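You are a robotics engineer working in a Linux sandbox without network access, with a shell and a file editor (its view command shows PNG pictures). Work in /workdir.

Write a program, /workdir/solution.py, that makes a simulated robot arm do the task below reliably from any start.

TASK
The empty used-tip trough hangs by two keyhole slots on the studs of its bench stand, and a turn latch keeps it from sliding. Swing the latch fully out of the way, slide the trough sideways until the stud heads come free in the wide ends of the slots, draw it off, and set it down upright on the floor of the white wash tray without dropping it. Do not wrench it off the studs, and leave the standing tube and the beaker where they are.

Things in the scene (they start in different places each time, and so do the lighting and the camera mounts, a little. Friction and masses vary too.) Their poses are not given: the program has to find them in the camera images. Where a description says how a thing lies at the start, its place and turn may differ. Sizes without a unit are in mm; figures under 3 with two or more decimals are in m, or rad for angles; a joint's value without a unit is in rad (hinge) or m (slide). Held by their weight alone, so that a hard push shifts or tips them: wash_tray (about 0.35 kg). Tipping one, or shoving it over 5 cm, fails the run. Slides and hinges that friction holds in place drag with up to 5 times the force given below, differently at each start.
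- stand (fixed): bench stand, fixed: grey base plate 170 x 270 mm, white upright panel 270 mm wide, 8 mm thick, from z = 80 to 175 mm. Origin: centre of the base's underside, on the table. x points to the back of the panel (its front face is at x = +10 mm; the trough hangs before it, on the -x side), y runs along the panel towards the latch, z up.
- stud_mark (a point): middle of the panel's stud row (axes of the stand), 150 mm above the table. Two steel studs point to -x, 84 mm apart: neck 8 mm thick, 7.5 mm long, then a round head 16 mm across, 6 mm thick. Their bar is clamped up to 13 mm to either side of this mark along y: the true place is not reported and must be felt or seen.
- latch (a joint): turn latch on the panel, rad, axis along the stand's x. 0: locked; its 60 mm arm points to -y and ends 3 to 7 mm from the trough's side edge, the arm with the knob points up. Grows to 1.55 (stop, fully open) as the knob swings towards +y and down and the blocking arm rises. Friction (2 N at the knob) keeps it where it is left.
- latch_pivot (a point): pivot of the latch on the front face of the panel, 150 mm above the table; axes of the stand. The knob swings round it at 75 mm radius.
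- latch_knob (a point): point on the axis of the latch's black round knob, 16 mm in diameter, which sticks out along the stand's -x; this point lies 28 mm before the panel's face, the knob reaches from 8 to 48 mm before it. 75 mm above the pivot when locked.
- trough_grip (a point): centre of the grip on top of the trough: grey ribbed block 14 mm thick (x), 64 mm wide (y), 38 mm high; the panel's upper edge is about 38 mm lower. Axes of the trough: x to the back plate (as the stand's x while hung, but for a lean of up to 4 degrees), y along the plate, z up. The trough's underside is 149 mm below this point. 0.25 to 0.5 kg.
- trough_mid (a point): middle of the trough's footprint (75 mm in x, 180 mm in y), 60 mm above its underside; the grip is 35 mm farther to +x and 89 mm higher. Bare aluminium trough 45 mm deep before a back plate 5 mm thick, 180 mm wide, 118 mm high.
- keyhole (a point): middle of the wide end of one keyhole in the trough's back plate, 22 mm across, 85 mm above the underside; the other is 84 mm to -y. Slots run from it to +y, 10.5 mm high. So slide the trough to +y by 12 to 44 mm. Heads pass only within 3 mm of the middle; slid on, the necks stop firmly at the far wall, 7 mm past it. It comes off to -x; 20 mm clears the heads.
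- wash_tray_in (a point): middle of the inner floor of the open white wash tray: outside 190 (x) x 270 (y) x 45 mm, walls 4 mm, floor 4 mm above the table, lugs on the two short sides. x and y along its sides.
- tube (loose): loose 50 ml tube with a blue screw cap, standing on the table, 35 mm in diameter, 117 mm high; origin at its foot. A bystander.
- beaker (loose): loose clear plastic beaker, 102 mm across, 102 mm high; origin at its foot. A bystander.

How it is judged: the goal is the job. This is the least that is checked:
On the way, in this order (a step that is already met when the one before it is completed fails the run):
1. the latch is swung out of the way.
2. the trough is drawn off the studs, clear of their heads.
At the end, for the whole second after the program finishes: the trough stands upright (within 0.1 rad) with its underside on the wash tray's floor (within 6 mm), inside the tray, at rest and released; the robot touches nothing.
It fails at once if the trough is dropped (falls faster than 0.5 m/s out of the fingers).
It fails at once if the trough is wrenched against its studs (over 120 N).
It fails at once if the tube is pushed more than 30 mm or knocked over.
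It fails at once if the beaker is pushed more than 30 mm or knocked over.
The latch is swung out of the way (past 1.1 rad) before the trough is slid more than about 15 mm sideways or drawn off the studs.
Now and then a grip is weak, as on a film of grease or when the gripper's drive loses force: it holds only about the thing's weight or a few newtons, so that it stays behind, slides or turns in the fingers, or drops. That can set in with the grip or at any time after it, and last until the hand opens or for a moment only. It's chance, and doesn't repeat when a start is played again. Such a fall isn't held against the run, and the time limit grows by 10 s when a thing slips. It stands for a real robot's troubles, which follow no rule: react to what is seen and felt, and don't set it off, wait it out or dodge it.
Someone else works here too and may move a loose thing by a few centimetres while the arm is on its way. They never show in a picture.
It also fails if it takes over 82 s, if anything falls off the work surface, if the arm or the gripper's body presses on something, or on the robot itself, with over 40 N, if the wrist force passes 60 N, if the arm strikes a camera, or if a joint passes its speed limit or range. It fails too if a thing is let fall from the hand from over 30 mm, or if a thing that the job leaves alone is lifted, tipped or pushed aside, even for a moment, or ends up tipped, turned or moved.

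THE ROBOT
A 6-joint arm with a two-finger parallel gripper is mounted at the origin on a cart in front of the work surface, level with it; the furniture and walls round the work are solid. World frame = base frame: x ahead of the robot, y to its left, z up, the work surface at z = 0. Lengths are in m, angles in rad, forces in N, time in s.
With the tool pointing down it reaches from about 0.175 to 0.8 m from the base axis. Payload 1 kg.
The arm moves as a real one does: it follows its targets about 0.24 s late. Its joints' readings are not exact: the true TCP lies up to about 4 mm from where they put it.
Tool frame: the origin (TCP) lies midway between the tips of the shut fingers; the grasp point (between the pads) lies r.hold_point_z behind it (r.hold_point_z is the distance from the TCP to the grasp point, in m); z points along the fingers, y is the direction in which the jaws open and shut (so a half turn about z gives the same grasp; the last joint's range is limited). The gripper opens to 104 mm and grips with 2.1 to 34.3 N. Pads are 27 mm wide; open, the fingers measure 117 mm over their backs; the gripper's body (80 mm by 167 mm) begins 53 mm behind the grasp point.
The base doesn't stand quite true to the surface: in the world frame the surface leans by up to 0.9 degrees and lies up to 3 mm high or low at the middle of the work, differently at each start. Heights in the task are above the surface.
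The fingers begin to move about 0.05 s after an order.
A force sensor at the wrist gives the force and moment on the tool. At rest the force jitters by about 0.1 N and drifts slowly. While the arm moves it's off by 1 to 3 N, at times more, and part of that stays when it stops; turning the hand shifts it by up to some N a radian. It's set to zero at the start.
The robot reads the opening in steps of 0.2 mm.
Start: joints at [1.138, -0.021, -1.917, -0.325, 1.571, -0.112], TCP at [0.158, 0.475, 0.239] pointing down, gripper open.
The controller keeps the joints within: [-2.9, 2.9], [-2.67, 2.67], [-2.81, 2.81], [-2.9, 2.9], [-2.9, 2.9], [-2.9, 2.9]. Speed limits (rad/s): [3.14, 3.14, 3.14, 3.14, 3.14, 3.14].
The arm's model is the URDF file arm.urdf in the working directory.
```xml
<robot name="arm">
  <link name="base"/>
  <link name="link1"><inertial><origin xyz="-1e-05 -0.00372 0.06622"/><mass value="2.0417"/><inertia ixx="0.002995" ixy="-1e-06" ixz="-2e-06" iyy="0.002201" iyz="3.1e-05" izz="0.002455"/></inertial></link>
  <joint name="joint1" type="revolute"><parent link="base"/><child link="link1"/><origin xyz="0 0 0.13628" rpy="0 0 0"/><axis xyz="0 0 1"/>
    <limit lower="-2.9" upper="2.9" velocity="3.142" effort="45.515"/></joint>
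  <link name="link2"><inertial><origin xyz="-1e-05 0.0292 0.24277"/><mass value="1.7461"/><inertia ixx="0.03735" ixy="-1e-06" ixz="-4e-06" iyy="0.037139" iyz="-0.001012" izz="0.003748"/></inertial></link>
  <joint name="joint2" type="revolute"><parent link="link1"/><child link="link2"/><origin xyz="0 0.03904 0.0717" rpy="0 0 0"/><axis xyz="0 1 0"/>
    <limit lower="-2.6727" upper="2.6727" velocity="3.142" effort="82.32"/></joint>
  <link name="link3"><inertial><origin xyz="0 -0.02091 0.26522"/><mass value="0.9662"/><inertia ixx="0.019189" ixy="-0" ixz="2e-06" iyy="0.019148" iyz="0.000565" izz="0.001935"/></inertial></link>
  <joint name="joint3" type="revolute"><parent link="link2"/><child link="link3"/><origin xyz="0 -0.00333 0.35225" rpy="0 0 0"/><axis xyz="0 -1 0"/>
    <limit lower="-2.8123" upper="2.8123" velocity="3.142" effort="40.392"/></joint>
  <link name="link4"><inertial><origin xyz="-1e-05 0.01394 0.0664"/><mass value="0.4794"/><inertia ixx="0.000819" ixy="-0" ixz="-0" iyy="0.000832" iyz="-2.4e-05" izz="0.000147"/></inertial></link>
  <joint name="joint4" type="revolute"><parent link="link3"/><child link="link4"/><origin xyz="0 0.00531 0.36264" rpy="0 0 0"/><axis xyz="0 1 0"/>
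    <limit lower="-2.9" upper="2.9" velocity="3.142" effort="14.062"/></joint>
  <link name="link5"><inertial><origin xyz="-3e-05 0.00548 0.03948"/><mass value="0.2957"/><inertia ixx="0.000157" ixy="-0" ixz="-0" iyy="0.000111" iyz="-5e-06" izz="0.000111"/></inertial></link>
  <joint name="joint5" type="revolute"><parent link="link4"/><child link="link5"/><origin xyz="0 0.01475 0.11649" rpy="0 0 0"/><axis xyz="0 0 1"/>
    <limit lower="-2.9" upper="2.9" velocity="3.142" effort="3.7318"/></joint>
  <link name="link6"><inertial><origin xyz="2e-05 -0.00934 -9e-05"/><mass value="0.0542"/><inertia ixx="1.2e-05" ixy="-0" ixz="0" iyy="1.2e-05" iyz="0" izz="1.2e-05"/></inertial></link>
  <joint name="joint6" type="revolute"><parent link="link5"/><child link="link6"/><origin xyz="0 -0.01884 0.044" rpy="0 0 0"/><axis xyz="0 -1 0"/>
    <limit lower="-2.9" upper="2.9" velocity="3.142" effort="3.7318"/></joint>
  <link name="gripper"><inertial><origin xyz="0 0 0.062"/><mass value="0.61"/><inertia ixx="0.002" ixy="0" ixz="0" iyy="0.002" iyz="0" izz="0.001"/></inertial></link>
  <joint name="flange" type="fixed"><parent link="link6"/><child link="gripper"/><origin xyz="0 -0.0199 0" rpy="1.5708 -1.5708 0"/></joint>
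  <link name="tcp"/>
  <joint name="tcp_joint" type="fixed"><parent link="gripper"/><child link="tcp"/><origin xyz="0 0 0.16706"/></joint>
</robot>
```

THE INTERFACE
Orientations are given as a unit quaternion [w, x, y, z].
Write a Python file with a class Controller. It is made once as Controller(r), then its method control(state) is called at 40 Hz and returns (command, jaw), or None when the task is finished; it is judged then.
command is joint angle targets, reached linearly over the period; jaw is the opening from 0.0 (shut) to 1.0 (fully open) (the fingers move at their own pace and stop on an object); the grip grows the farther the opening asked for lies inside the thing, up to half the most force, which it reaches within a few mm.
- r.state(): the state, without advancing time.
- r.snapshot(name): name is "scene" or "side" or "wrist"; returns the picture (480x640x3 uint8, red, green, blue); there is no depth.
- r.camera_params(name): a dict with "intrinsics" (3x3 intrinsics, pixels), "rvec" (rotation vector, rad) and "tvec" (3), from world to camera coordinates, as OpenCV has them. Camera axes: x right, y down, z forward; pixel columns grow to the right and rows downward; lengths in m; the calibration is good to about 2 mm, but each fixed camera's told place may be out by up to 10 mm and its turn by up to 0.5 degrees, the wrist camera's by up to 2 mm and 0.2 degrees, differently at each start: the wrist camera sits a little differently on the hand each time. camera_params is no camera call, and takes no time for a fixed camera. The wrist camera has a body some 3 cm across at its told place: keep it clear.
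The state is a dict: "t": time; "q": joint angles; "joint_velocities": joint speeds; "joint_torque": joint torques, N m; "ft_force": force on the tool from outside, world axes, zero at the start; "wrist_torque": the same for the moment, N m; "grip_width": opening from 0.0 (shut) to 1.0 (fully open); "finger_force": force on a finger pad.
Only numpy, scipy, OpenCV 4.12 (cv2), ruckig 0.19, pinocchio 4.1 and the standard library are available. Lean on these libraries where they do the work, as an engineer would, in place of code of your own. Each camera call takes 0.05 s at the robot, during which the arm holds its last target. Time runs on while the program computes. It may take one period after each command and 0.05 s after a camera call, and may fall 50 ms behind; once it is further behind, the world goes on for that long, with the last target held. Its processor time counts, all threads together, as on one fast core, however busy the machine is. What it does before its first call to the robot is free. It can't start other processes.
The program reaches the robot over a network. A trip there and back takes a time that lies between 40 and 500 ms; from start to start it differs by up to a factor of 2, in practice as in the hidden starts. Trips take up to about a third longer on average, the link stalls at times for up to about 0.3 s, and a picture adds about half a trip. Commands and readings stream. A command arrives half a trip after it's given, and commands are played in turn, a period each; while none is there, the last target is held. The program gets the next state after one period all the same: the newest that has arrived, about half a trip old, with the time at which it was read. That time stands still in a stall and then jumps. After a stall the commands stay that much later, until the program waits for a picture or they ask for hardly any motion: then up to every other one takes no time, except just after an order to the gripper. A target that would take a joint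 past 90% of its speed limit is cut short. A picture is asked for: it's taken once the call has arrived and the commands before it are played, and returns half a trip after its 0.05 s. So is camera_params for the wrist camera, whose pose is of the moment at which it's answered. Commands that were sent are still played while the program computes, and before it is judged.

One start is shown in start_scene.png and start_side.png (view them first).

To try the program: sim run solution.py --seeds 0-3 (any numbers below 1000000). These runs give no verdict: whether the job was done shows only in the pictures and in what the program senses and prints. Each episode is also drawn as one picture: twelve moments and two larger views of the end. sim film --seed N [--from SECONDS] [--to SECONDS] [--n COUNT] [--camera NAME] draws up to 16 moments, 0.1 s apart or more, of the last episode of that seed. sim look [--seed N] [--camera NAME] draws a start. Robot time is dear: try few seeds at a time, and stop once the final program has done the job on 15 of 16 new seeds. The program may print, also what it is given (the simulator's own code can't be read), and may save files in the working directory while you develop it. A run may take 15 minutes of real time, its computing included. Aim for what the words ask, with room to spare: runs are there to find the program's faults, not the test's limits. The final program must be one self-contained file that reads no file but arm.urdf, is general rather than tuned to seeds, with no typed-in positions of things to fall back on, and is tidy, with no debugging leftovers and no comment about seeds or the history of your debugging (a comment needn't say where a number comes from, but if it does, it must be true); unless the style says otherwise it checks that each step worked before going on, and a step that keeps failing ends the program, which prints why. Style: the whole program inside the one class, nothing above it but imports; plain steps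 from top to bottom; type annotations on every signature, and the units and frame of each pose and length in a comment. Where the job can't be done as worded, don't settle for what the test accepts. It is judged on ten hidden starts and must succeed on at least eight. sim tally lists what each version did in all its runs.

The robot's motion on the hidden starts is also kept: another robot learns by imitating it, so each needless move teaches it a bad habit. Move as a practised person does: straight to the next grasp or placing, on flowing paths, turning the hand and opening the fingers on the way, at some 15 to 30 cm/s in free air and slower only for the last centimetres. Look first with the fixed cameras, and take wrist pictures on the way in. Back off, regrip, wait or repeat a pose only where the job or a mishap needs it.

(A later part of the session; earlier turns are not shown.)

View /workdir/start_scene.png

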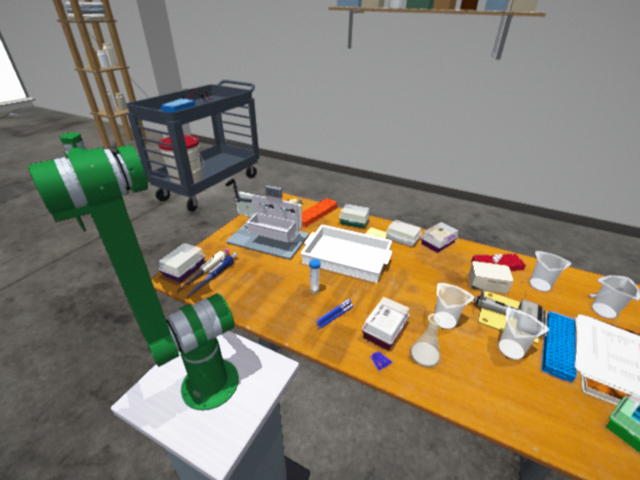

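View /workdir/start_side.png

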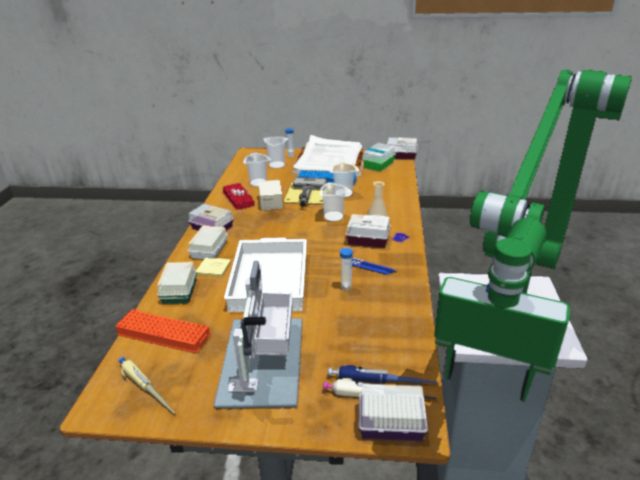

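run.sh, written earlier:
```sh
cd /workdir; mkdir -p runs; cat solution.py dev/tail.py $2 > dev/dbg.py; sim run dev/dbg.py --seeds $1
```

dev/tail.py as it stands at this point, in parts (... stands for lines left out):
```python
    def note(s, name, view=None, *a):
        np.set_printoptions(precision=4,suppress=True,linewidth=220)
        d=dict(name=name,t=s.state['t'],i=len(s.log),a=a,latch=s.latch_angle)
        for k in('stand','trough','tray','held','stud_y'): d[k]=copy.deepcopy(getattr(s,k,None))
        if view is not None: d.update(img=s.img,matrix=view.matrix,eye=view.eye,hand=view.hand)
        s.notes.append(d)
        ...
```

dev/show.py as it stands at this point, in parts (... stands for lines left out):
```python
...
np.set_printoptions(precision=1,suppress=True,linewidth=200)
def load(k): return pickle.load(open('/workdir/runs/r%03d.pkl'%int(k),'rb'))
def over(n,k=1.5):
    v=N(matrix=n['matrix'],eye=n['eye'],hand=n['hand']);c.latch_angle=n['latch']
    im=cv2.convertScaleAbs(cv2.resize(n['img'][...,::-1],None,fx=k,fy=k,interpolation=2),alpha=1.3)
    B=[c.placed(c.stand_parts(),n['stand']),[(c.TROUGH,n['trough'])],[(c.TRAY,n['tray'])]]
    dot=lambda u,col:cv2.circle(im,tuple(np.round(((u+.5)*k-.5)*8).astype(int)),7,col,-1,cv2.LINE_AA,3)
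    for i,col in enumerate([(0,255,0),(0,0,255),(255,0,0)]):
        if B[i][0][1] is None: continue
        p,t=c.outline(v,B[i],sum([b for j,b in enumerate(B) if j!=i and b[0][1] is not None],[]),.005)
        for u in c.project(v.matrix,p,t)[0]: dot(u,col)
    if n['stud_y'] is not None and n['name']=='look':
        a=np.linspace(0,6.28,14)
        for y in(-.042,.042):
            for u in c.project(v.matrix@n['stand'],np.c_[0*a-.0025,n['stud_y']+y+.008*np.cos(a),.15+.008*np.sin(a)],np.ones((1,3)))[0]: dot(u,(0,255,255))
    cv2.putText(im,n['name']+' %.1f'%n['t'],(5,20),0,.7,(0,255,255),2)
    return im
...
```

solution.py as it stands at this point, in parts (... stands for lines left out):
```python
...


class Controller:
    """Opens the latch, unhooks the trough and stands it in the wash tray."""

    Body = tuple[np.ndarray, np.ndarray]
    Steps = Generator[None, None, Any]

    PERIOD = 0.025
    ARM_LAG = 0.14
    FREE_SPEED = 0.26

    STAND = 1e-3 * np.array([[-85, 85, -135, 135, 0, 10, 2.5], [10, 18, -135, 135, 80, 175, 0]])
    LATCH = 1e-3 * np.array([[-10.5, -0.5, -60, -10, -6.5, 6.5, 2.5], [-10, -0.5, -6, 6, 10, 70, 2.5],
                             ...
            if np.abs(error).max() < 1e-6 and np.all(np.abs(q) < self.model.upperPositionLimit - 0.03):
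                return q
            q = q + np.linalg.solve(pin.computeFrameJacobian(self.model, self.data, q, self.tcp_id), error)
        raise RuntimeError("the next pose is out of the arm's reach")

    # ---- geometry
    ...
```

```bash
cd /workdir; cp solution.py dev/v1.py; cat > solution.py <<'E'
import itertools
from collections.abc import Callable, Generator, Sequence
from types import SimpleNamespace
from typing import Any

import cv2
import numpy as np
import pinocchio as pin
from scipy import interpolate, ndimage
from scipy.spatial.transform import Rotation


class Controller:
    """Opens the latch, unhooks the trough and stands it in the wash tray.

    Lengths are in m, angles in rad, forces in N and times in s. A pose is a 4x4 matrix, in the
    world frame unless a comment says otherwise. The frames of the things are:
      stand   as in the task: middle of the base's underside, x to the back, y to the latch;
      trough  middle of the back plate at the height of the slots, axes as in the task;
      tray    middle of its underside, y along the long sides.
    The steps are generators that yield once per control period.
    """

    Part = tuple[np.ndarray, np.ndarray]  # boxes, and the pose of the frame they are given in
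    Steps = Generator[None, None, Any]

    # Shapes in their own frames. A row is a box: x, y and z range and edge radius, written in mm.
    STAND = 1e-3 * np.array([[-85, 85, -135, 135, 0, 10, 2.5], [10, 18, -135, 135, 80, 175, 0]])
    LATCH = 1e-3 * np.array([[-10.5, -0.5, -60, -10, -6.5, 6.5, 2.5], [-10, -0.5, -6, 6, 10, 70, 2.5],
                             [-48, -8, -8, 8, 67, 83, 8]])  # about its pivot, locked
    TROUGH = 1e-3 * np.array([[-2.5, 2.5, -90, 90, -85, 33, 0], [-7, 7, -32, 32, 45, 83, 4.5],
                              [-72, -69.5, -80, 80, -85, -40, 0], [-69.5, -2.5, -80, -77.5, -85, -40, 0],
                              [-69.5, -2.5, 77.5, 80, -85, -40, 0], [-69.5, -2.5, -77.5, 77.5, -85, -83, 0]])
    TRAY = 1e-3 * np.array([[-95, -91, -135, 135, 0, 45, 0], [91, 95, -135, 135, 0, 45, 0],
                            [-91, 91, -135, -131, 0, 45, 0], [-91, 91, 131, 135, 0, 45, 0],
                            [-91, 91, -131, 131, 0, 4, 0]])

    PIVOT = np.array([0.010, 0.120, 0.150])  # m, stand frame
    STUD_MARK = np.array([0.010, -0.035, 0.150])  # m, stand frame
    NECK_X = 0.006  # m, stand frame: middle of the studs' necks
    KEYHOLES_Y = -0.028  # m, trough frame: midway between the two wide ends
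    UNDERSIDE = np.array([-0.035, 0.0, -0.085])  # m, trough frame: middle of the footprint
    FOOTPRINT = UNDERSIDE + np.array([[x, y, 0] for x in (-0.0375, 0.0375) for y in (-0.09, 0.09)])  # its corners
    GRIP = np.array([0.0, 0.0, 0.060])  # m, trough frame: where the grasp point goes
    TRAY_FLOOR = 0.004  # m above the table
    TUBE_TOP = 0.117  # m above the table
    LATCH_STOP = 1.55  # rad

    PERIOD = 0.025  # s
    ARM_LAG = 0.14  # s, the part of the arm's lateness that is made up for by leading the targets
    FREE_SPEED = 0.27  # m/s
    FULL_OPENING = 0.104  # m
    ATTEMPTS = 4

    def __init__(self, r: Any) -> None:
        cv2.setNumThreads(1)
        self.r = r
        self.model = pin.buildModelFromUrdf("arm.urdf")
        self.data = self.model.createData()
        self.tcp_id = self.model.getFrameId("tcp")
        self.wrist_params = r.camera_params("wrist")
        self.state = r.state()
        self.q = np.array(self.state["q"])  # rad, planned joint angles
        self.command = self.q  # rad, joint targets sent
        self.jaw = 1.0
        self.target = self.tcp()  # planned TCP pose
        self.mount = self.pose(self.wrist_params["tvec"], self.wrist_params["rvec"]) @ self.tcp()  # TCP in camera frame
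        self.stand = self.trough = self.tray = np.eye(4)  # poses, once seen
        self.held = np.eye(4)  # pose of the gripped trough in the tool frame
        self.hang_y = 0.0  # m, stand frame: where the trough hangs
        self.free_y = 0.0  # m, stand frame: where its keyholes line up with the stud heads
        self.latch_angle = 0.0  # rad
        self.on_studs = True
        self.empty_force = np.zeros(3)  # N, world axes: the sensor's reading with nothing in the hand
        self.steps = self.job()

    def control(self, state: dict) -> tuple[np.ndarray, float] | None:
        self.state = state
        try:
            next(self.steps)
        except StopIteration:
            return None
        except RuntimeError as reason:
            print(f"Giving up: {reason}.")
            return None
        return self.command, self.jaw

    def note(self, *a): pass

    # ------------------------------------------------------------------ the job

    def job(self) -> Steps:
        self.survey()
        yield from self.look_at_stand()
        yield from self.open_latch()
        way_in = self.way_from_latch()
        for _ in range(self.ATTEMPTS):
            going = yield from self.grip(way_in)
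            if going and self.on_studs:
                going = yield from self.slide()
            if going:
                going = yield from self.carry()
            if going:
                yield from self.set_down()
            yield from self.let_go()
            yield from self.find_trough()
            if self.stands_in_tray():
                print("The trough stands in the wash tray.")
                return
            way_in = []
        raise RuntimeError(f"the trough is not in the tray after {self.ATTEMPTS} grips")

    def survey(self) -> None:
        """Find the stand and the tray roughly with the fixed cameras."""
        for _ in range(self.ATTEMPTS):
            views = [self.fixed_view("scene"), self.fixed_view("side")]
            # Points inside each thing (m, its own frame), which must look grey or white.
            inside = np.array([[x, y, z] for x, z in ((-0.03, 0.01), (-0.03, 0.09), (0, 0.14)) for y in (-0.07, -0.02, 0.03)])
            self.stand, stand_score = self.search(views, self.loaded_stand(), inside, np.arange(-0.7, 0.71, 0.1))
            inside = np.array([[x, y, 0.02] for x in (-0.06, 0, 0.06) for y in (-0.07, 0, 0.07)])
            self.tray, tray_score = self.search(views, [(self.TRAY, np.eye(4))], inside, np.arange(-1.5, 1.6, 0.1))
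            self.note('survey', None, stand_score, tray_score)
            if min(stand_score, tray_score) > 0.35:
                return
        raise RuntimeError("the fixed cameras do not show the stand and the tray")

    def look_at_stand(self) -> Steps:
        """On the way to the latch, measure the stand, the trough and the studs with the wrist camera."""
        yield from self.glide([self.stand @ self.hand((-0.105, 0.065, 0.26), back=0.6)], self.FREE_SPEED)
        for widen in (1.0, 1.6):
            view = yield from self.wrist_view()
            reach = widen * np.array([0.028, 0.028, 0.008, 0, 0, 0.08])
            stand = self.align(view, self.loaded_stand(), self.stand, reach, 0.004)
            stand, _ = self.refine(view, self.loaded_stand(), stand, (0.01, 0.01, 0.01, 0.01, 0.01, 0.05))
            hung = stand @ self.hung(self.STUD_MARK[1])
            stand, support = self.refine(view, self.stand_parts(), stand, (0.005, 0.005, 0.005, 0.01, 0.01, 0.02),
                                         [(self.TROUGH, hung)])
            if support > 0.5:
                break
        else:
            raise RuntimeError("the wrist camera does not show the stand where it was expected")
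        self.stand = stand
        self.trough, s2 = self.fit_trough(view, stand @ self.hung(self.STUD_MARK[1]), (3e-4, 3e-3, 2e-4, 1e-3, 0.02, 2e-3))
        self.hang_y = self.on_stand(self.trough)[1]
        self.free_y = self.find_studs(view) - self.KEYHOLES_Y
        self.note('look', view, support, s2, self.hang_y, self.free_y)

    def open_latch(self) -> Steps:
        """Push the knob round with the side of the shut fingers until the latch's stop is felt."""
        self.jaw = 0.0
        way_in = []
        for _ in range(self.ATTEMPTS):
            rest = self.force()
            angles = np.linspace(self.latch_angle, self.LATCH_STOP + 0.25, 16)
            way_in += [self.at_knob(angles[0], 0.016, 0.025), self.at_knob(angles[0], 0.012)]
            speeds = [0.2] * (len(way_in) - 1) + [0.13, *np.interp(angles, [1.25, 1.55], [0.1, 0.035])]
            pushes = []  # (rad, N): where the finger has brought the knob, and against what force

            def at_stop() -> bool:
                angle, push = self.knob_angle(), np.linalg.norm(self.force() - rest)
                pushes.append((angle, push))
                drag = max([f for a, f in pushes if 1.2 < a < 1.4], default=np.inf)
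                return push > 35 or (angle > 1.4 and push > drag + 4)

            yield from self.glide(way_in + [self.at_knob(a) for a in angles], speeds, at_stop)
            angle, push = pushes[-1]
            self.note('latch', None, float(angle), float(push))
            if abs(angle - self.LATCH_STOP) < 0.15 and push > 4:
                self.latch_angle = self.LATCH_STOP
                return
            # The stop was not felt where it belongs: see where the latch is, and push again from there.
            yield from self.glide([*self.way_from_latch(), self.stand @ self.hand((-0.105, 0.09, 0.26), back=0.6)],
                                  self.FREE_SPEED)
            self.latch_angle = self.find_latch((yield from self.wrist_view()))
            if self.latch_angle > self.LATCH_STOP - 0.1:
                return
            way_in = []
        raise RuntimeError("the latch does not open")

    def way_from_latch(self) -> list[np.ndarray]:
        """TCP poses that lead off the knob without dragging it, and over the raised arm."""
        over = self.stand @ self.hand((-0.015, 0.13, 0.265), lean=0.25)
        if self.on_stand(self.target)[2] > 0.25:
            return []
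        return [self.target @ self.pose((-0.015, 0, 0)), self.target @ self.pose((-0.02, 0, -0.04)), over]

    def grip(self, way_in: list[np.ndarray]) -> Steps:
        """Take the trough by its grip block and note how it sits in the hand. Returns whether it is firmly held."""
        if self.on_studs:  # Closing the fingers swings it upright.
            self.trough = self.stand @ self.pose((self.NECK_X, self.hang_y, self.hanging_height(self.hang_y)))
        grasp = self.trough @ self.hand(self.GRIP) @ self.pose((0, 0, self.r.hold_point_z))
        above = grasp @ self.pose((0.02 if way_in else 0, 0, -0.055))
        rest = self.force()
        reached = yield from self.glide(
            [*way_in, above, grasp], [self.FREE_SPEED] * (len(way_in) + 1) + [0.08],
            lambda: self.jaw > 0 and np.linalg.norm(self.force() - rest) > 25, (0.5, 0.42 if self.on_studs else 0.32))
        if not reached:
            print("The hand met something on its way to the grip.")
            return False
        self.empty_force = self.force()
        for self.jaw in np.r_[np.linspace(0.3, 0.0, 8), np.zeros(8)]:
            yield
        view = yield from self.wrist_view()
        self.held = np.linalg.inv(grasp) @ self.trough
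        if not self.holding() or self.state["finger_force"] < 10:
            print("The grip is not firm.")
            return False
        self.trough, s = self.fit_held(view, (0, 0.006, 0.006, 0, 0, 0))
        self.note('gripped', view, s, self.vector(np.linalg.inv(self.tcp() @ self.held) @ self.trough))
        self.held = np.linalg.inv(self.tcp()) @ self.trough
        if self.on_studs:  # Tie the stand to this picture, so that the errors of arm and camera cancel.
            self.stand, s = self.refine(view, self.stand_parts(), self.stand, (4e-3, 1e-4, 1e-4, 1e-3, 1e-3, 0.01),
                                        [(self.TROUGH, self.trough)])
            _, y, z = self.on_stand(self.trough)
            self.stand = self.stand @ self.pose((0, y - self.hang_y, z - self.hanging_height(self.hang_y)))
            self.note('tied', view, s, self.on_stand(self.trough))
        return True

    def slide(self) -> Steps:
        """Bring the keyholes in line with the stud heads. Returns whether the trough came along."""
        start = self.hang_y + np.clip(self.free_y - self.hang_y, 0, 0.003)
        yield from self.glide([self.on_necks(start), self.on_necks(self.free_y)], 0.05, lambda: self.load() > 20)
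        yield from self.settle()
        view = yield from self.wrist_view()
        self.trough, s = self.fit_held(view, (0, 0.045, 0.009, 0.09, 0, 0))
        slip = self.vector(np.linalg.inv(self.tcp() @ self.held) @ self.trough)  # m and rad, trough frame
        self.note('slid', view, s, slip, self.on_stand(self.tcp() @ self.held), self.free_y)
        if np.linalg.norm(slip[1:3]) > 0.0025 or abs(slip[3]) > 0.03 or self.state["finger_force"] < 10:
            print("The trough slipped in the fingers while sliding.")
            return False
        if abs(self.on_stand(self.trough)[1] - self.free_y) > 0.005:
            print("The trough does not slide far enough.")
            return False
        return True

    def feel_for_keyholes(self) -> Steps:
        """Slide on until the necks meet the far wall, 7 mm past the middle, and come back from there."""
        yield from self.glide([self.on_necks(self.free_y)], 0.05)
        yield from self.settle()
        rest = self.force()
        missed = yield from self.glide([self.on_necks(self.free_y + 0.035)], 0.015,
                                       lambda: (rest - self.force()) @ self.stand[:3, 1] > 4)
        if not missed:
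            self.free_y = self.on_stand(self.tcp() @ self.held)[1] - 0.0075
        self.note('felt', None, missed, self.free_y)
        yield from self.glide([self.on_necks(self.free_y)], 0.04)
        yield from self.settle()

    def carry(self) -> Steps:
        """Draw the trough off the studs and take it over the tray. Returns whether it got there in the hand."""
        for last_try in (False, True):
            path, speeds = self.way_to_tray()
            rest = self.force()

            def trouble() -> bool:
                self.on_studs = self.on_studs and self.on_stand(self.tcp() @ self.held)[0] > self.NECK_X - 0.02
                snagged = self.on_studs and (self.force() - rest) @ self.stand[:3, 0] > 6
                return snagged or not self.holding() or self.load() > 25

            if (yield from self.glide([pose @ np.linalg.inv(self.held) for pose in path], speeds, trouble)):
                return True
            self.note('carry stopped', None, self.on_studs)
            if self.opening() < 0.008:
                print("The trough slipped out of the fingers.")
                self.trough = self.tcp() @ self.held
                return False
            if not self.on_studs:
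                raise RuntimeError("the trough ran into something on its way")
            print("The trough catches on the stud heads.")
            if last_try:
                yield from self.glide([self.on_necks(self.free_y)], 0.05)
            else:
                yield from self.feel_for_keyholes()
        return False

    def way_to_tray(self) -> tuple[list[np.ndarray], list[float]]:
        """Poses of the trough, and speeds (m/s): out from the panel, up, across and over the tray."""
        start, end = self.target @ self.held, self.in_tray(self.TUBE_TOP + 0.015)
        x, y, _ = self.on_stand(start)
        out = max(0.0, x + 0.019) if abs(y) < 0.24 and x < 0.02 else 0.0  # m, to clear the stud heads
        clear = start.copy()
        clear[:3, 3] -= out * self.stand[:3, 0]
        if self.on_studs:
            path, speeds = [self.between(start, clear, 0.7), clear], [0.035, 0.05]
        else:
            clear[2, 3] += 0.012
            path, speeds = [clear], [0.08]
        rise, over = clear.copy(), end.copy()
        rise[2, 3] = over[2, 3] = self.stand[2, 3] + self.carry_height(clear, end) - self.UNDERSIDE[2]
        share = min(0.4, 0.06 / np.linalg.norm(over[:3, 3] - rise[:3, 3]))
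        path += [self.between(clear, rise, 0.25), rise, self.between(rise, over, share), self.between(rise, over, 1 - share), over, end]
        return path, speeds + [0.15] + [self.FREE_SPEED] * 5

    def carry_height(self, start: np.ndarray, end: np.ndarray) -> float:
        """Height of the underside (m above the table) that clears the stand, and the tube wherever it stands."""
        top = self.TUBE_TOP
        for share in np.linspace(0, 1, 30):
            pose = np.linalg.inv(self.stand) @ self.between(start, end, share)
            foot = (self.FOOTPRINT @ pose[:3, :3].T + pose[:3, 3])[:, :2]
            for boxes, frame in self.stand_parts():
                for box in boxes:
                    corners = np.array(list(itertools.product(*box[:6].reshape(3, 2)))) @ frame[:3, :3].T + frame[:3, 3]
                    if np.all(foot.min(0) < corners.max(0)[:2] + 0.012) and np.all(foot.max(0) > corners.min(0)[:2] - 0.012):
                        top = max(top, corners[:, 2].max())
        return top + 0.028

    def set_down(self) -> Steps:
        """See where the tray is now and how the trough sits in the hand, then lower it until the floor is felt."""
        view = yield from self.wrist_view()
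        self.trough, s = self.fit_held(view, (0, 0.03, 0.03, 0.36, 0, 0), 0.005)
        slip = self.vector(np.linalg.inv(self.tcp() @ self.held) @ self.trough)
        self.note('above', view, s, slip)
        self.held = np.linalg.inv(self.tcp()) @ self.trough
        self.fit_tray(view, (0.072, 0.072, 0.006, 0, 0, 0.18))
        rest = self.force()
        heights, speeds = (0.06, 0.018, 0.01, -0.025), (self.FREE_SPEED, 0.15, 0.05, 0.025)  # m above the floor, m/s
        yield from self.glide([self.in_tray(h) @ np.linalg.inv(self.held) for h in heights], speeds,
                              lambda: self.force()[2] - rest[2] > 4.5 or not self.holding())
        self.trough = self.tcp() @ self.held
        self.note('down', None, (np.linalg.inv(self.in_tray(0)) @ self.trough)[:3, 3])

    def let_go(self) -> Steps:
        """Open the fingers once the trough rests on something, and rise to where the camera sees it."""
        if self.on_studs and self.holding():
            sunk = self.stand @ self.pose((0, 0, -0.009)) @ np.linalg.inv(self.stand) @ self.target
            yield from self.glide([sunk], 0.025, lambda: self.force()[2] - self.empty_force[2] > 1.5)
        self.jaw = 0.42 if self.on_studs or self.in_reach_of_tray() else 0.32
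        yield from self.wait(0.25)
        if self.on_studs:
            look = self.stand @ self.hand((0.004, 0.04, 0.275))
        else:
            look = self.pose((*self.trough[:2, 3], self.tray[2, 3]), (0, 0, self.yaw(self.trough)))
            look = look @ self.hand((0, 0, 0.215) if self.in_reach_of_tray() else (-0.02, 0.05, 0.33))
        yield from self.glide([self.target @ self.pose((0, 0, -0.045)), look], 0.2, None, (0.6, 0.7))

    def in_reach_of_tray(self):
        return (np.linalg.inv(self.in_tray(0)) @ self.trough)[2, 3] < 0.03

    def find_trough(self) -> Steps:
        """Measure the released trough: on the studs, where it was set down, or wherever it has fallen."""
        view = yield from self.wrist_view()
        if self.on_studs:
            self.stand = self.align(view, self.stand_parts(), self.stand, (0.004, 0.004, 0.004, 0, 0, 0), 0.002)
            self.stand, _ = self.refine(view, self.stand_parts(), self.stand, (0.004, 0.004, 0.004, 0.005, 0.005, 0.01))
            options = [self.stand @ self.hung(y) for y in np.arange(-0.055, 0.022, 0.001)]
            best = self.best_of(view, [(self.TROUGH, np.eye(4))], np.array(options), 1.0, self.stand_in_world())
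            self.trough, support = self.fit_trough(view, best, (5e-4, 2e-3, 5e-4, 2e-3, 0.02, 2e-3))
            self.hang_y = self.on_stand(self.trough)[1]
            self.on_studs = support > 0.4
        else:
            best = self.align(view, [(self.TROUGH, np.eye(4))], self.trough, (0.012, 0.012, 0.006, 0, 0, 0.06), 0.003)
            self.trough, support = self.fit_trough(view, best, (0.005, 0.005, 0.004, 0.02, 0.02, 0.03))
        self.note('found', view, support, self.on_studs, self.vector(np.linalg.inv(self.in_tray(0)) @ self.trough))
        if support <= 0.4:
            raise RuntimeError("lost")

    def stands_in_tray(self) -> bool:
        pose = np.linalg.inv(self.tray) @ self.trough  # tray frame
        corners = self.FOOTPRINT @ pose[:3, :3].T + pose[:3, 3]
        return bool(pose[2, 2] > np.cos(0.08) and np.all(np.abs(corners) < [0.095, 0.135, 0.022]))

    # ------------------------------------------------------------------ poses

    @staticmethod
    def pose(xyz: Any = (0, 0, 0), rotvec: Any = (0, 0, 0)) -> np.ndarray:
        """Pose, or stack of poses, from positions (m) and rotation vectors (rad)."""
        xyz, rotvec = np.array(xyz, float), np.array(rotvec, float)
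        out = np.zeros(np.broadcast_shapes(xyz.shape, rotvec.shape)[:-1] + (4, 4))
        out[..., :3, :3] = Rotation.from_rotvec(rotvec).as_matrix()
        out[..., :3, 3] = xyz
        out[..., 3, 3] = 1
        return out

    @staticmethod
    def vector(pose: np.ndarray) -> np.ndarray:
        """Position (m) and rotation vector (rad) of a pose."""
        return np.r_[pose[:3, 3], pin.log3(pose[:3, :3])]

    @staticmethod
    def yaw(pose: np.ndarray) -> float:
        """Turn of a pose about the vertical (rad)."""
        return float(np.arctan2(-pose[0, 1], pose[1, 1]))

    def between(self, start: np.ndarray, end: np.ndarray, share: float) -> np.ndarray:
        step = share * self.vector(np.linalg.inv(start) @ end)
        return start @ self.pose(step[:3], step[3:])

    def hand(self, xyz: Any, back: float = 0.0, lean: float = 0.0) -> np.ndarray:
        """TCP pose in a thing's frame: fingers down, jaws along x, the wrist tilted to -x (back) and +y (lean)."""
        return self.pose(xyz, (-lean, -back, 0)) @ np.array([[0, 1, 0, 0], [1, 0, 0, 0], [0, 0, -1, 0], [0, 0, 0, 1]])

    def on_stand(self, pose: np.ndarray) -> np.ndarray:
        """Position of a pose in the stand frame (m)."""
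        return (np.linalg.inv(self.stand) @ pose)[:3, 3]

    def at_knob(self, angle: float, gap: float = 0.0, lift: float = 0.0) -> np.ndarray:
        """TCP pose with the fingers' side `gap` (m) behind the knob, drawn up by `lift` (m) along the fingers."""
        knob = self.PIVOT + [-0.031, 0.075 * np.sin(angle), 0.075 * np.cos(angle)]  # m, stand frame
        return self.stand @ self.hand(knob, lean=0.55 * angle) @ self.pose((-0.0215 - gap, 0, 0.014 - lift))

    def knob_angle(self) -> float:
        """Latch angle (rad) at which the knob touches the fingers' side, as the joints read now."""
        side = np.linalg.inv(self.stand) @ self.tcp() @ self.pose((0.0215, 0, 0))  # stand frame
        normal = side[:3, 0]
        return float(np.arcsin(np.clip((side[:3, 3] - self.PIVOT) @ normal / 0.075, -1, 1)) - np.arctan2(normal[2], normal[1]))

    def hanging_height(self, y: float) -> float:
        """Height (m, stand frame) of the trough resting on the necks at y: it sinks near the wide ends."""
        return self.STUD_MARK[2] - float(np.clip(0.0099 - abs(y - self.free_y), 0.00125, 0.007))

    def hung(self, y: float) -> np.ndarray:
        """Pose in the stand frame of the trough that hangs at y (m), leaning against the stud heads."""
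        return self.pose((0.005, y, self.hanging_height(y)), (0, -0.036, 0))

    def on_necks(self, y: float) -> np.ndarray:
        """TCP pose that holds the trough at y (m, stand frame) with its slots centred on the necks."""
        return self.stand @ self.pose((self.NECK_X, y, self.STUD_MARK[2])) @ np.linalg.inv(self.held)

    def in_tray(self, height: float) -> np.ndarray:
        """Pose of the trough with its underside `height` (m) above the middle of the tray's floor."""
        return self.tray @ self.pose(np.array([0, 0, self.TRAY_FLOOR + height]) - self.UNDERSIDE)

    def stand_parts(self) -> list[Part]:
        """The stand and its latch, in the stand frame."""
        return [(self.STAND, np.eye(4)), (self.LATCH, self.pose(self.PIVOT, (-self.latch_angle, 0, 0)))]

    def loaded_stand(self) -> list[Part]:
        """The same with the trough as it hangs at the start."""
        return [*self.stand_parts(), (self.TROUGH, self.hung(self.STUD_MARK[1]))]

    def stand_in_world(self) -> list[Part]:
        return self.placed(self.stand_parts(), self.stand)

    @staticmethod
    def placed(parts: Sequence[Part], frame: np.ndarray) -> list[Part]:
        return [(boxes, frame @ pose) for boxes, pose in parts]

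    # ------------------------------------------------------------------ moving and feeling

    def glide(self, poses: Sequence[np.ndarray], speeds: float | Sequence[float],
              stop: Callable[[], bool] | None = None, jaw: tuple[float, float] | None = None) -> Steps:
        """Move the TCP to the last pose on a spline that rounds off the others.

        speeds: m/s, for all poses or for each. stop: ends the move early, where the arm is then.
        jaw: the share of the way at which the fingers move, and their opening. Returns whether it got to the end.
        """
        start = self.target
        path = self.plan(start, poses, speeds)
        for tick, target in enumerate(path):
            if stop is not None and stop():
                self.command = self.q = np.array(self.state["q"])
                self.target = self.tcp()
                return False
            if jaw is not None and tick >= jaw[0] * len(path):
                self.jaw = jaw[1]
            q = self.inverse(target, self.q)
            self.command = q + (q - self.q) * self.ARM_LAG / self.PERIOD
            self.q, self.target = q, target
            yield
        self.command = self.q
        return True

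    def plan(self, start: np.ndarray, poses: Sequence[np.ndarray], speeds: float | Sequence[float]) -> np.ndarray:
        """One TCP pose per period along the spline, from rest to rest."""
        points = np.array([self.vector(np.linalg.inv(start) @ pose) for pose in (start, *poses)])  # frame of `start`
        degree, spans = min(2, len(poses)), max(1, len(poses) - 1)
        knots = np.r_[np.zeros(degree), np.linspace(0, 1, spans + 1), np.ones(degree)]
        u = np.linspace(0, 1, 400)
        curve = interpolate.BSpline(knots, points, degree)(u)
        chords = np.diff(curve, axis=0) * [1, 1, 1, 0.15, 0.15, 0.15]  # m: a radian counts as 0.15 m
        steps = np.linalg.norm(chords, axis=1) + 1e-9
        length = np.r_[0, np.cumsum(steps)]
        # Squared speed, limited by the given speeds, by 1 m/s^2 in bends and by 0.7 m/s^2 along the way.
        limit = np.interp(u, np.linspace(0, 1, len(poses)), np.broadcast_to(speeds, len(poses))) ** 2
        bend = np.linalg.norm(np.diff(chords / steps[:, None], axis=0), axis=1) / steps[1:]
        limit = np.r_[0, np.minimum(limit[1:-1], 1.0 / (bend + 1e-6)), 0]
        gain = 2 * 0.7 * length
        limit = np.minimum(np.minimum.accumulate(limit - gain) + gain, np.minimum.accumulate((limit + gain)[::-1])[::-1] - gain)
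        speed = np.sqrt(np.maximum(limit, 1e-10))
        times = np.r_[0, np.cumsum(2 * steps / (speed[1:] + speed[:-1]))]
        along = np.interp(np.arange(-0.075, times[-1] + 0.125, self.PERIOD), times, length)
        samples = interpolate.make_interp_spline(length, curve, 1)(ndimage.uniform_filter1d(along, 7, mode="nearest"))
        return start @ self.pose(samples[:, :3], samples[:, 3:])

    def wait(self, seconds: float) -> Steps:
        for _ in range(round(seconds / self.PERIOD)):
            yield

    def settle(self) -> Steps:
        """Wait, briefly at most, until the TCP is within about a millimetre of its target and at rest."""
        for _ in range(28):
            yield
            if np.linalg.norm(self.tcp()[:3, 3] - self.target[:3, 3]) < 0.0013 and self.joint_speed() < 0.03:
                return

    def tcp(self) -> np.ndarray:
        """TCP pose as the joints read now."""
        return self.forward(np.array(self.state["q"]))

    def joint_speed(self) -> float:
        return float(np.abs(self.state["joint_velocities"]).max())

    def force(self) -> np.ndarray:
        """Force on the tool (N, world axes)."""
        return np.array(self.state["ft_force"])

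    def load(self) -> float:
        """Size of the force (N) that comes from the held trough."""
        return float(np.linalg.norm(self.force() - self.empty_force))

    def opening(self) -> float:
        """Gap between the pads (m)."""
        return self.state["grip_width"] * self.FULL_OPENING

    def holding(self) -> bool:
        """Whether the fingers are shut on the 14 mm grip block."""
        return self.jaw == 0 and 0.008 <= self.opening() < 0.024

    def forward(self, q: np.ndarray) -> np.ndarray:
        pin.framesForwardKinematics(self.model, self.data, q)
        return self.data.oMf[self.tcp_id].homogeneous.copy()

    def inverse(self, target: np.ndarray, q: np.ndarray) -> np.ndarray:
        """Joint angles near q that put the TCP at the target pose."""
        for _ in range(20):
            error = pin.log6(np.linalg.inv(self.forward(q)) @ target).vector
            if np.abs(error).max() < 1e-6 and np.all(np.abs(q) < self.model.upperPositionLimit - 0.03):
                return q
            q = q + np.linalg.solve(pin.computeFrameJacobian(self.model, self.data, q, self.tcp_id), error)
        raise RuntimeError("the next pose is out of the arm's reach")

    # ------------------------------------------------------------------ finding the things in pictures

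    def search(self, views: Sequence[SimpleNamespace], parts: Sequence[Part], inside: np.ndarray,
               yaws: np.ndarray) -> tuple[np.ndarray, float]:
        """Pose on the table, anywhere in reach before the robot, at which the parts best match the views; and its score."""
        places = np.stack(np.meshgrid(np.arange(0.25, 0.8, 0.008), np.arange(-0.6, 0.6, 0.008), 0.0), -1)[:, :, 0]
        likely = np.ones(places.shape[:2], bool)
        for view in views:
            pixels, _ = self.project(view.matrix, places.reshape(-1, 1, 3) + inside, np.ones((1, 3)))
            grey = cv2.remap(view.grey, np.float32(pixels), None, cv2.INTER_NEAREST)
            likely &= ndimage.binary_dilation(grey.mean(1).reshape(likely.shape) > 0.85)
        if not likely.any():
            return np.eye(4), 0.0
        middle = places[likely].mean(0)
        moves = self.pose(places[likely] - middle)
        scores = np.zeros((len(views), len(yaws), *likely.shape))
        for i, view in enumerate(views):
            field = cv2.GaussianBlur(view.field, (0, 0), 1.0)
            for j, yaw in enumerate(yaws):
                points, tangents = self.outline(view, self.placed(parts, self.pose(middle, (0, 0, yaw))), [], 0.02)
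                scores[i, j][likely] = self.match(view.matrix @ moves, field, points, tangents)
        # Each camera may be off by two cells, in its own direction.
        total = (0.8 * ndimage.maximum_filter(scores, (1, 1, 5, 5)) + 0.2 * scores).mean(0)
        j, row, column = np.unravel_index(total.argmax(), total.shape)
        return self.pose(places[row, column], (0, 0, yaws[j])), float(total.max())

    def find_studs(self, view: SimpleNamespace) -> float:
        """Middle of the two studs (m, y in the stand frame), from the rims of their heads."""
        turn = np.linspace(0, 2 * np.pi, 40, endpoint=False)
        rim, tangents = np.c_[0 * turn, np.cos(turn), np.sin(turn)], np.c_[0 * turn, -np.sin(turn), np.cos(turn)]
        points = np.vstack([self.STUD_MARK + [-0.0125, y, 0] + 0.0078 * rim for y in (-0.042, 0.042)])
        shifts = np.arange(-0.015, 0.015, 0.00025)
        matrices = view.matrix @ self.stand @ self.pose(np.outer(shifts, [0, 1, 0]))
        scores = self.match(matrices, cv2.GaussianBlur(view.field, (0, 0), 0.7), points, np.vstack([tangents] * 2))
        self.note('studscore', None, float(scores.max()), float(scores[np.abs(shifts - shifts[scores.argmax()]) > 0.004].max()))
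        return float(self.STUD_MARK[1] + shifts[scores.argmax()])

    def find_latch(self, view: SimpleNamespace) -> float:
        """Latch angle (rad), seen from the front."""
        angles, field, scores = np.arange(0, 1.6, 0.03), cv2.GaussianBlur(view.field, (0, 0), 1.5), []
        for angle in angles:
            latch = (self.LATCH, self.stand @ self.pose(self.PIVOT, (-angle, 0, 0)))
            scores.append(self.match(view.matrix, field, *self.outline(view, [latch], [], 0.003)))
        return float(angles[np.argmax(scores)])

    def fit_trough(self, view: SimpleNamespace, guess: np.ndarray, doubt: Sequence[float]) -> tuple[np.ndarray, float]:
        return self.refine(view, [(self.TROUGH, np.eye(4))], guess, doubt, self.stand_in_world())

    def fit_held(self, view: SimpleNamespace, reach: Sequence[float], step: float = 0.003) -> tuple[np.ndarray, float]:
        """Pose of the trough between the pads, where it can only slide and turn in their plane; and its support."""
        guess = self.align(view, [(self.TROUGH, np.eye(4))], self.tcp() @ self.held, reach, step)
        return self.fit_trough(view, guess, (2e-3, 4e-3, 3e-3, 0.02, 0.02, 0.01))

    def fit_tray(self, view: SimpleNamespace, reach: Sequence[float]) -> None:
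        parts, others = [(self.TRAY, np.eye(4))], [(self.TROUGH, self.trough), *self.stand_in_world()]
        guess = self.align(view, parts, self.tray, reach, 0.006, others)
        guess = self.align(view, parts, guess, (0.006, 0.006, 0.008, 0, 0, 0.04), 0.002, others)
        self.tray, support = self.refine(view, parts, guess, (0.005, 0.005, 0.005, 0.008, 0.008, 0.03), others)
        self.note('tray', view, support)
        if support < 0.25:
            raise RuntimeError("the tray is no longer where it was")

    # ------------------------------------------------------------------ matching shapes to edges

    def fixed_view(self, name: str) -> SimpleNamespace:
        params = self.r.camera_params(name)
        return self.make_view(self.r.snapshot(name), params["intrinsics"], self.pose(params["tvec"], params["rvec"]), [])

    def wrist_view(self) -> Steps:
        """A wrist picture, taken with the arm at rest so that the joint readings belong to it."""
        for _ in range(5):
            yield from self.wait(0.1)
            image = self.r.snapshot("wrist")
            self.state = self.r.state()
            if self.joint_speed() < 0.08:
                break
        w = 1e3 * self.opening() / 2  # The hand as it blocks the view: mm, tool frame.
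        hand = 1e-3 * np.array([[-15, 15, w - 1, w + 10, -30, 2, 0], [-15, 15, -w - 10, 1 - w, -30, 2, 0],
                                [-16, 16, w - 1, w + 18, -70, -30, 0], [-16, 16, -w - 18, 1 - w, -70, -30, 0],
                                [-14, 14, -86, 86, -140, -63, 0]])
        tcp = self.tcp()
        return self.make_view(image, self.wrist_params["intrinsics"], self.mount @ np.linalg.inv(tcp), [(hand, tcp)])

    @staticmethod
    def make_view(image: np.ndarray, intrinsics: np.ndarray, extrinsic: np.ndarray, hand: list[Part]) -> SimpleNamespace:
        """A picture made ready for matching.

        matrix: world (m) to pixels. eye: camera position (m, world). tone: log brightness per colour.
        field: strength (0 to 1) and doubled direction of the edges. grey: 1 where there is hardly any colour.
        """
        rgb = cv2.GaussianBlur(image.astype(np.float32), (0, 0), 0.8)
        tone = np.log(rgb + 25)
        gx, gy = cv2.Sobel(tone, cv2.CV_32F, 1, 0, scale=1 / 8), cv2.Sobel(tone, cv2.CV_32F, 0, 1, scale=1 / 8)
        xx, xy, yy = (cv2.transform(a * b, np.full((1, 3), 1 / 3)) for a, b in ((gx, gx), (gx, gy), (gy, gy)))
        field = cv2.merge([xx - yy, 2 * xy]) / (xx + yy + 0.03 ** 2)[..., None]
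        channels = cv2.split(rgb)
        top, bottom = np.maximum.reduce(channels), np.minimum.reduce(channels)
        return SimpleNamespace(matrix=intrinsics @ extrinsic[:3], eye=np.linalg.inv(extrinsic)[:3, 3], tone=tone,
                               field=field, grey=np.float32(top - bottom < 0.33 * (top + 20)), hand=hand)

    def outline(self, view: SimpleNamespace, parts: Sequence[Part], others: Sequence[Part],
                spacing: float) -> tuple[np.ndarray, np.ndarray]:
        """Points (m, world) and tangents of the parts' edges that neither they, the others nor the hand hide."""
        points, tangents, owners = [], [], []
        for index, (box, pose) in enumerate((box, pose) for boxes, pose in parts for box in boxes):
            eye, radius = pose[:3, :3].T @ (view.eye - pose[:3, 3]), box[6]
            span = box[:6].reshape(3, 2) + [radius, -radius]
            for a, i, j in itertools.product(range(3), (0, 1), (0, 1)):  # the edge along axis a at side i of b, j of c
                b, c = (a + 1) % 3, (a + 2) % 3
                count = int((span[a, 1] - span[a, 0]) / spacing)
                facing = int((eye[b] - span[b, i]) * (2 * i - 1) > 0) + int((eye[c] - span[c, j]) * (2 * j - 1) > 0)
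                if count < 1 or facing == 0 or (radius and facing == 2):  # A rounded edge shows only in silhouette.
                    continue
                side = np.array([span[c, j] - eye[c], eye[b] - span[b, i]])
                side *= radius * np.sign(side @ [2 * i - 1, 2 * j - 1]) / np.hypot(*side)
                edge = np.empty((count, 3))
                edge[:, a] = span[a, 0] + (np.arange(count) + 0.5) / count * (span[a, 1] - span[a, 0])
                edge[:, b], edge[:, c] = span[b, i] + side[0], span[c, j] + side[1]
                points.append(edge @ pose[:3, :3].T + pose[:3, 3])
                tangents += [pose[:3, a]] * count
                owners += [index] * count
        points, tangents = np.vstack(points), np.array(tangents)
        hidden = self.hidden(view, points, [*parts, *others, *view.hand])
        hidden[np.arange(len(points)), owners] = False
        pixels, _ = self.project(view.matrix, points, tangents)
        keep = ~hidden.any(1) & (pixels > 4).all(1) & (pixels < np.array(view.grey.shape[::-1]) - 5).all(1)
        if not keep.any():
            raise RuntimeError("the thing looked for is out of the camera's sight")
        return points[keep], tangents[keep]

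    @staticmethod
    def hidden(view: SimpleNamespace, points: np.ndarray, parts: Sequence[Part]) -> np.ndarray:
        """For each point (m, world) and each box of the parts: whether the box lies between it and the camera."""
        hits = []
        for boxes, pose in parts:
            eye = pose[:3, :3].T @ (view.eye - pose[:3, 3])
            rays = ((points - view.eye) @ pose[:3, :3] + 1e-12)[:, None]
            low, high = (boxes[:, 0:6:2] + 2e-4 - eye) / rays, (boxes[:, 1:6:2] - 2e-4 - eye) / rays
            enter, leave = np.minimum(low, high).max(2), np.maximum(low, high).min(2)
            hits.append((enter < leave) & (enter < 1) & (leave > 0))
        return np.hstack(hits)

    @staticmethod
    def project(matrix: np.ndarray, points: np.ndarray, tangents: np.ndarray) -> tuple[np.ndarray, np.ndarray]:
        """Pixels and unit normals of edge points, for one projection matrix or a stack of them."""
        linear = np.swapaxes(matrix[..., :3], -1, -2)
        p, t = points @ linear + matrix[..., None, :, 3], tangents @ linear
        pixels = p[..., :2] / p[..., 2:]
        along = t[..., :2] - pixels * t[..., 2:]
        along /= np.hypot(along[..., :1], along[..., 1:]) + 1e-9
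        return pixels, along[..., ::-1] * np.float32([-1, 1])

    def match(self, matrices: np.ndarray, field: np.ndarray, points: np.ndarray, tangents: np.ndarray) -> np.ndarray:
        """How well (-1 to 1) the edge points agree with a picture's edge field, for each projection matrix."""
        pixels, n = self.project(np.float32(matrices).reshape(-1, 3, 4), np.float32(points), np.float32(tangents))
        seen = cv2.remap(field, pixels, None, cv2.INTER_LINEAR)
        return (seen[..., 0] * (n[..., 0] ** 2 - n[..., 1] ** 2) + seen[..., 1] * 2 * n[..., 0] * n[..., 1]).mean(1)

    def best_of(self, view: SimpleNamespace, parts: Sequence[Part], frames: np.ndarray, blur: float,
                others: Sequence[Part] = ()) -> np.ndarray:
        """Of a stack of nearby poses, the one at which the parts best match the edges, blurred by `blur` pixels."""
        middle = frames[len(frames) // 2]
        points, tangents = self.outline(view, self.placed(parts, middle), others, 0.013)
        field = cv2.GaussianBlur(view.field, (0, 0), blur)
        return frames[self.match(view.matrix @ frames @ np.linalg.inv(middle), field, points, tangents).argmax()]

    def align(self, view: SimpleNamespace, parts: Sequence[Part], guess: np.ndarray, reach: Sequence[float],
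              step: float, others: Sequence[Part] = ()) -> np.ndarray:
        """Best pose on a grid round the guess; reach: its extent along (m) and about (rad) the guess's own axes."""
        steps = [step] * 3 + [10 * step] * 3
        axes = [s * np.arange(-round(r / s), round(r / s) + 1) for r, s in zip(reach, steps)]
        grid = np.stack(np.meshgrid(*axes), -1).reshape(-1, 6)
        return self.best_of(view, parts, guess @ self.pose(grid[:, :3], grid[:, 3:]), 500 * step, others)

    def refine(self, view: SimpleNamespace, parts: Sequence[Part], guess: np.ndarray, doubt: Sequence[float],
               others: Sequence[Part] = ()) -> tuple[np.ndarray, float]:
        """Robust fit of the parts' outline to the nearest edges: the pose, and the share of the outline that is found.

        doubt: how far the guess may be off along (m) and about (rad) its own axes.
        """
        points, tangents = self.outline(view, self.placed(parts, guess), others, 0.004)
        points, tangents = (points - guess[:3, 3]) @ guess[:3, :3], tangents @ guess[:3, :3]  # frame of the guess
        change, stiffness = np.zeros(6), np.power(doubt, -2.0)
        for reach in (6, 4, 3, 2, 2):  # pixels
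            matrix = view.matrix @ guess @ self.pose(change[:3], change[3:])
            pixels, normals = self.project(matrix, points, tangents)
            gaps, strength = self.nearest_edges(view, pixels, normals, reach)
            slope = normals @ matrix[:2, :3] - (normals * pixels).sum(1)[:, None] * matrix[2, :3]
            slope /= (points @ matrix[2, :3] + matrix[2, 3])[:, None]
            jacobian, step = np.hstack([slope, np.cross(points, slope)]), np.zeros(6)
            for _ in range(4):
                weighted = jacobian.T * 0.1 * strength / (1 + ((gaps - jacobian @ step) / (0.35 * reach)) ** 2)
                step = np.linalg.solve(weighted @ jacobian + np.diag(stiffness), weighted @ gaps - stiffness * change)
            change += step
        return guess @ self.pose(change[:3], change[3:]), float(np.mean(strength * (np.abs(gaps - jacobian @ step) < 1.2)))

    @staticmethod
    def nearest_edges(view: SimpleNamespace, pixels: np.ndarray, normals: np.ndarray, reach: int) -> tuple[np.ndarray, np.ndarray]:
        """Distance (pixels, along each normal) to the likeliest edge within reach, and its strength (0 to 1)."""
        offsets = np.arange(-reach - 1, reach + 1.01, 0.5)
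        samples = np.float32(pixels[:, None] + offsets[:, None] * normals[:, None])
        profile = cv2.remap(view.tone, samples, None, cv2.INTER_LINEAR, borderMode=cv2.BORDER_REPLICATE)
        slope = np.linalg.norm(profile[:, 2:] - profile[:, :-2], axis=2)
        left, mid, right, offsets = slope[:, :-2], slope[:, 1:-1], slope[:, 2:], offsets[2:-2]
        strength = ((mid >= left) & (mid > right)) * mid ** 2 / (mid ** 2 + 0.05 ** 2)
        best = np.arange(len(pixels)), (strength * np.exp(-(offsets / reach) ** 2)).argmax(1)
        fraction = (right[best] - left[best]) / (2 * mid[best] - left[best] - right[best] + 1e-9)
        return offsets[best[1]] + 0.25 * np.clip(fraction, -1, 1), strength[best]
E
sed -i "s/'held','stud_y')/'held','free_y','hang_y')/" dev/tail.py; sed -i "s/if n\['stud_y'\] is not None and /if /; s/n\['stud_y'\]+y/n['free_y']-.028+y/; s/if B\[i\]\[0\]\[1\] is None: continue/if i==2 and n['name'] not in('tray','found'): continue/; s/        p,t=c.outline(v,B\[i\],\(.*\)/        try: p,t=c.outline(v,B[i],\1\n        except RuntimeError: continue/; s/hand=n\['hand'\])/hand=n['hand'],grey=n['img'][...,0])/" dev/show.py; bash dev/run.sh 1-4
```

```text
seed 1: ran (22.4 s, 0.88 s of it while the program computed)
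  peaks (forces smoothed over 0.04 s; joint_speed as a share of its limit): {'wrist_N': 14.86, 'joint_speed': 0.42}
  printed:
    0.06 survey 0.5898 0.656
    4.85 studscore 0.2416 0.0943
    4.85 look 0.6597 0.5674 -0.0344 -0.001
    8.79 latch 1.5191 11.6541
    11.73 gripped 0.4837 [-0.0013  0.0011  0.001   0.0021 -0.0032  0.0003]
    11.73 tied 0.7243 [ 0.0072 -0.0344  0.1487]
    13.69 slid 0.5478 [ 0.      0.0002  0.0002  0.0048 -0.0031  0.0054] [ 0.005  -0.0022  0.1498] -0.001
    17.74 above 0.6243 [ 0.      0.0002  0.001   0.0106 -0.0039  0.0059]
    17.74 tray 0.5244
    19.52 down [ 0.001  -0.0003 -0.002 ]
    21.00 found 0.7396 False [ 0.0017  0.0002 -0.0042  0.0029  0.02   -0.0016]
    The trough stands in the wash tray.
    saved 1
seed 2: ran (25.66 s, 0.9 s of it while the program computed)
  peaks (forces smoothed over 0.04 s; joint_speed as a share of its limit): {'wrist_N': 26.94, 'joint_speed': 0.61}; upsets: ['wash_tray was moved 19 mm at 22.1 s']
  printed:
    0.03 survey 0.5234 0.5201
    3.28 studscore 0.1825 0.1297
    3.28 look 0.6474 0.5734 -0.0352 -0.0077
    7.01 latch 1.4977 14.5368
    9.99 gripped 0.5645 [-0.0001 -0.0013  0.0007  0.0078  0.0007  0.001 ]
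    9.99 tied 0.7745 [ 0.0063 -0.0352  0.1487]
    11.87 slid 0.7707 [ 0.0002  0.001  -0.0036 -0.0191  0.0138  0.0017] [ 0.0058 -0.0076  0.1497] -0.0077
    The trough slipped in the fingers while sliding.
    13.97 found 0.6174 True [-0.0808  0.3756  0.0601  0.0056 -0.047  -0.0636]
    15.72 gripped 0.7388 [ 0.0009 -0.0012 -0.0068 -0.0179  0.0051  0.0016]
    15.72 tied 0.8289 [ 0.0061 -0.0043  0.1435]
    17.05 slid 0.7293 [ 0.0002  0.0005 -0.0005 -0.0076  0.0008  0.0015] [ 0.0053 -0.0079  0.1492] -0.0077
    21.10 above 0.7331 [ 0.0001  0.0005 -0.0008 -0.0082  0.0011  0.0025]
    21.10 tray 0.6319
    22.88 down [ 0.0011 -0.0017 -0.003 ]
    24.24 found 0.7522 False [ 0.001  -0.0033  0.0022  0.016  -0.0033 -0.0102]
    The trough stands in the wash tray.
    saved 2
seed 3: ran (30.92 s, 0.85 s of it while the program computed)
  peaks (forces smoothed over 0.04 s; joint_speed as a share of its limit): {'wrist_N': 20.47, 'joint_speed': 0.39}
  printed:
    0.03 survey 0.5134 0.6017
    4.14 studscore 0.2036 0.1869
    4.14 look 0.6962 0.5496 -0.0358 -0.0132
    7.70 latch 1.4941 6.9025
    10.59 gripped 0.5271 [-0.0005  0.0011  0.001  -0.0056 -0.0032  0.0065]
    10.59 tied 0.4937 [ 0.0052 -0.0358  0.1487]
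    12.26 slid 0.5653 [-0.0006  0.      0.     -0.0011  0.0065 -0.0041] [ 0.005  -0.0129  0.1489] -0.0132
    12.77 carry stopped True
    The trough catches on the stud heads.
    15.43 felt False -0.0101
    17.00 carry stopped True
    The trough catches on the stud heads.
    19.44 found 0.5037 True [-0.036  -0.421   0.0571  0.0038 -0.0594  0.1335]
    21.19 gripped 0.6981 [ 0.0002 -0.0021 -0.0068 -0.0109  0.0068  0.0018]
    21.19 tied 0.8467 [ 0.0063 -0.0113  0.143 ]
    22.29 slid 0.6802 [ 0.      0.0004 -0.0004 -0.0059  0.0008 -0.0003] [ 0.0057 -0.0101  0.1497] -0.0101
    26.48 above 0.6965 [ 0.      0.0003 -0.0007 -0.0063  0.0007 -0.0006]
    26.48 tray 0.4824
    28.22 down [ 0.0012  0.0013 -0.0024]
    29.58 found 0.8021 False [ 0.0008  0.0013  0.0028  0.0057 -0.0122 -0.0019]
    The trough stands in the wash tray.
    saved 3
seed 4: ran (24.51 s, 0.78 s of it while the program computed)
  peaks (forces smoothed over 0.04 s; joint_speed as a share of its limit): {'wrist_N': 31.63, 'joint_speed': 0.47}
  printed:
    0.05 survey 0.5393 0.6488
    3.24 studscore 0.3065 0.1757
    3.24 look 0.7666 0.5568 -0.0345 0.002
    6.95 latch 1.4659 18.3291
    The grip is not firm.
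    12.23 found 0.6078 True [-0.1146  0.4163  0.0634 -0.0088 -0.0299 -0.0652]
    14.13 gripped 0.6259 [-0.      0.0002 -0.0021 -0.0027 -0.008   0.0017]
    14.13 tied 0.8373 [ 0.0062 -0.0318  0.1487]
    15.91 slid 0.6863 [ 0.0002 -0.0003  0.0018  0.0045 -0.0017  0.0016] [0.0059 0.0018 0.1495] 0.002
    19.99 above 0.655 [ 0.0001 -0.0003  0.0008  0.0057 -0.0018 -0.0001]
    19.99 tray 0.5838
    21.69 down [ 0.0003  0.     -0.0027]
    23.16 found 0.6748 False [ 0.0011 -0.0009  0.0001  0.0033  0.0073 -0.003 ]
    The trough stands in the wash tray.
    saved 4
seed 1 drawn, picture: /workdir/pics/film_22_1.png
seed 2 drawn, picture: /workdir/pics/film_22_2.png
seed 3 drawn, picture: /workdir/pics/film_22_3.png
seed 4 drawn, picture: /workdir/pics/film_22_4.png
4 run
```

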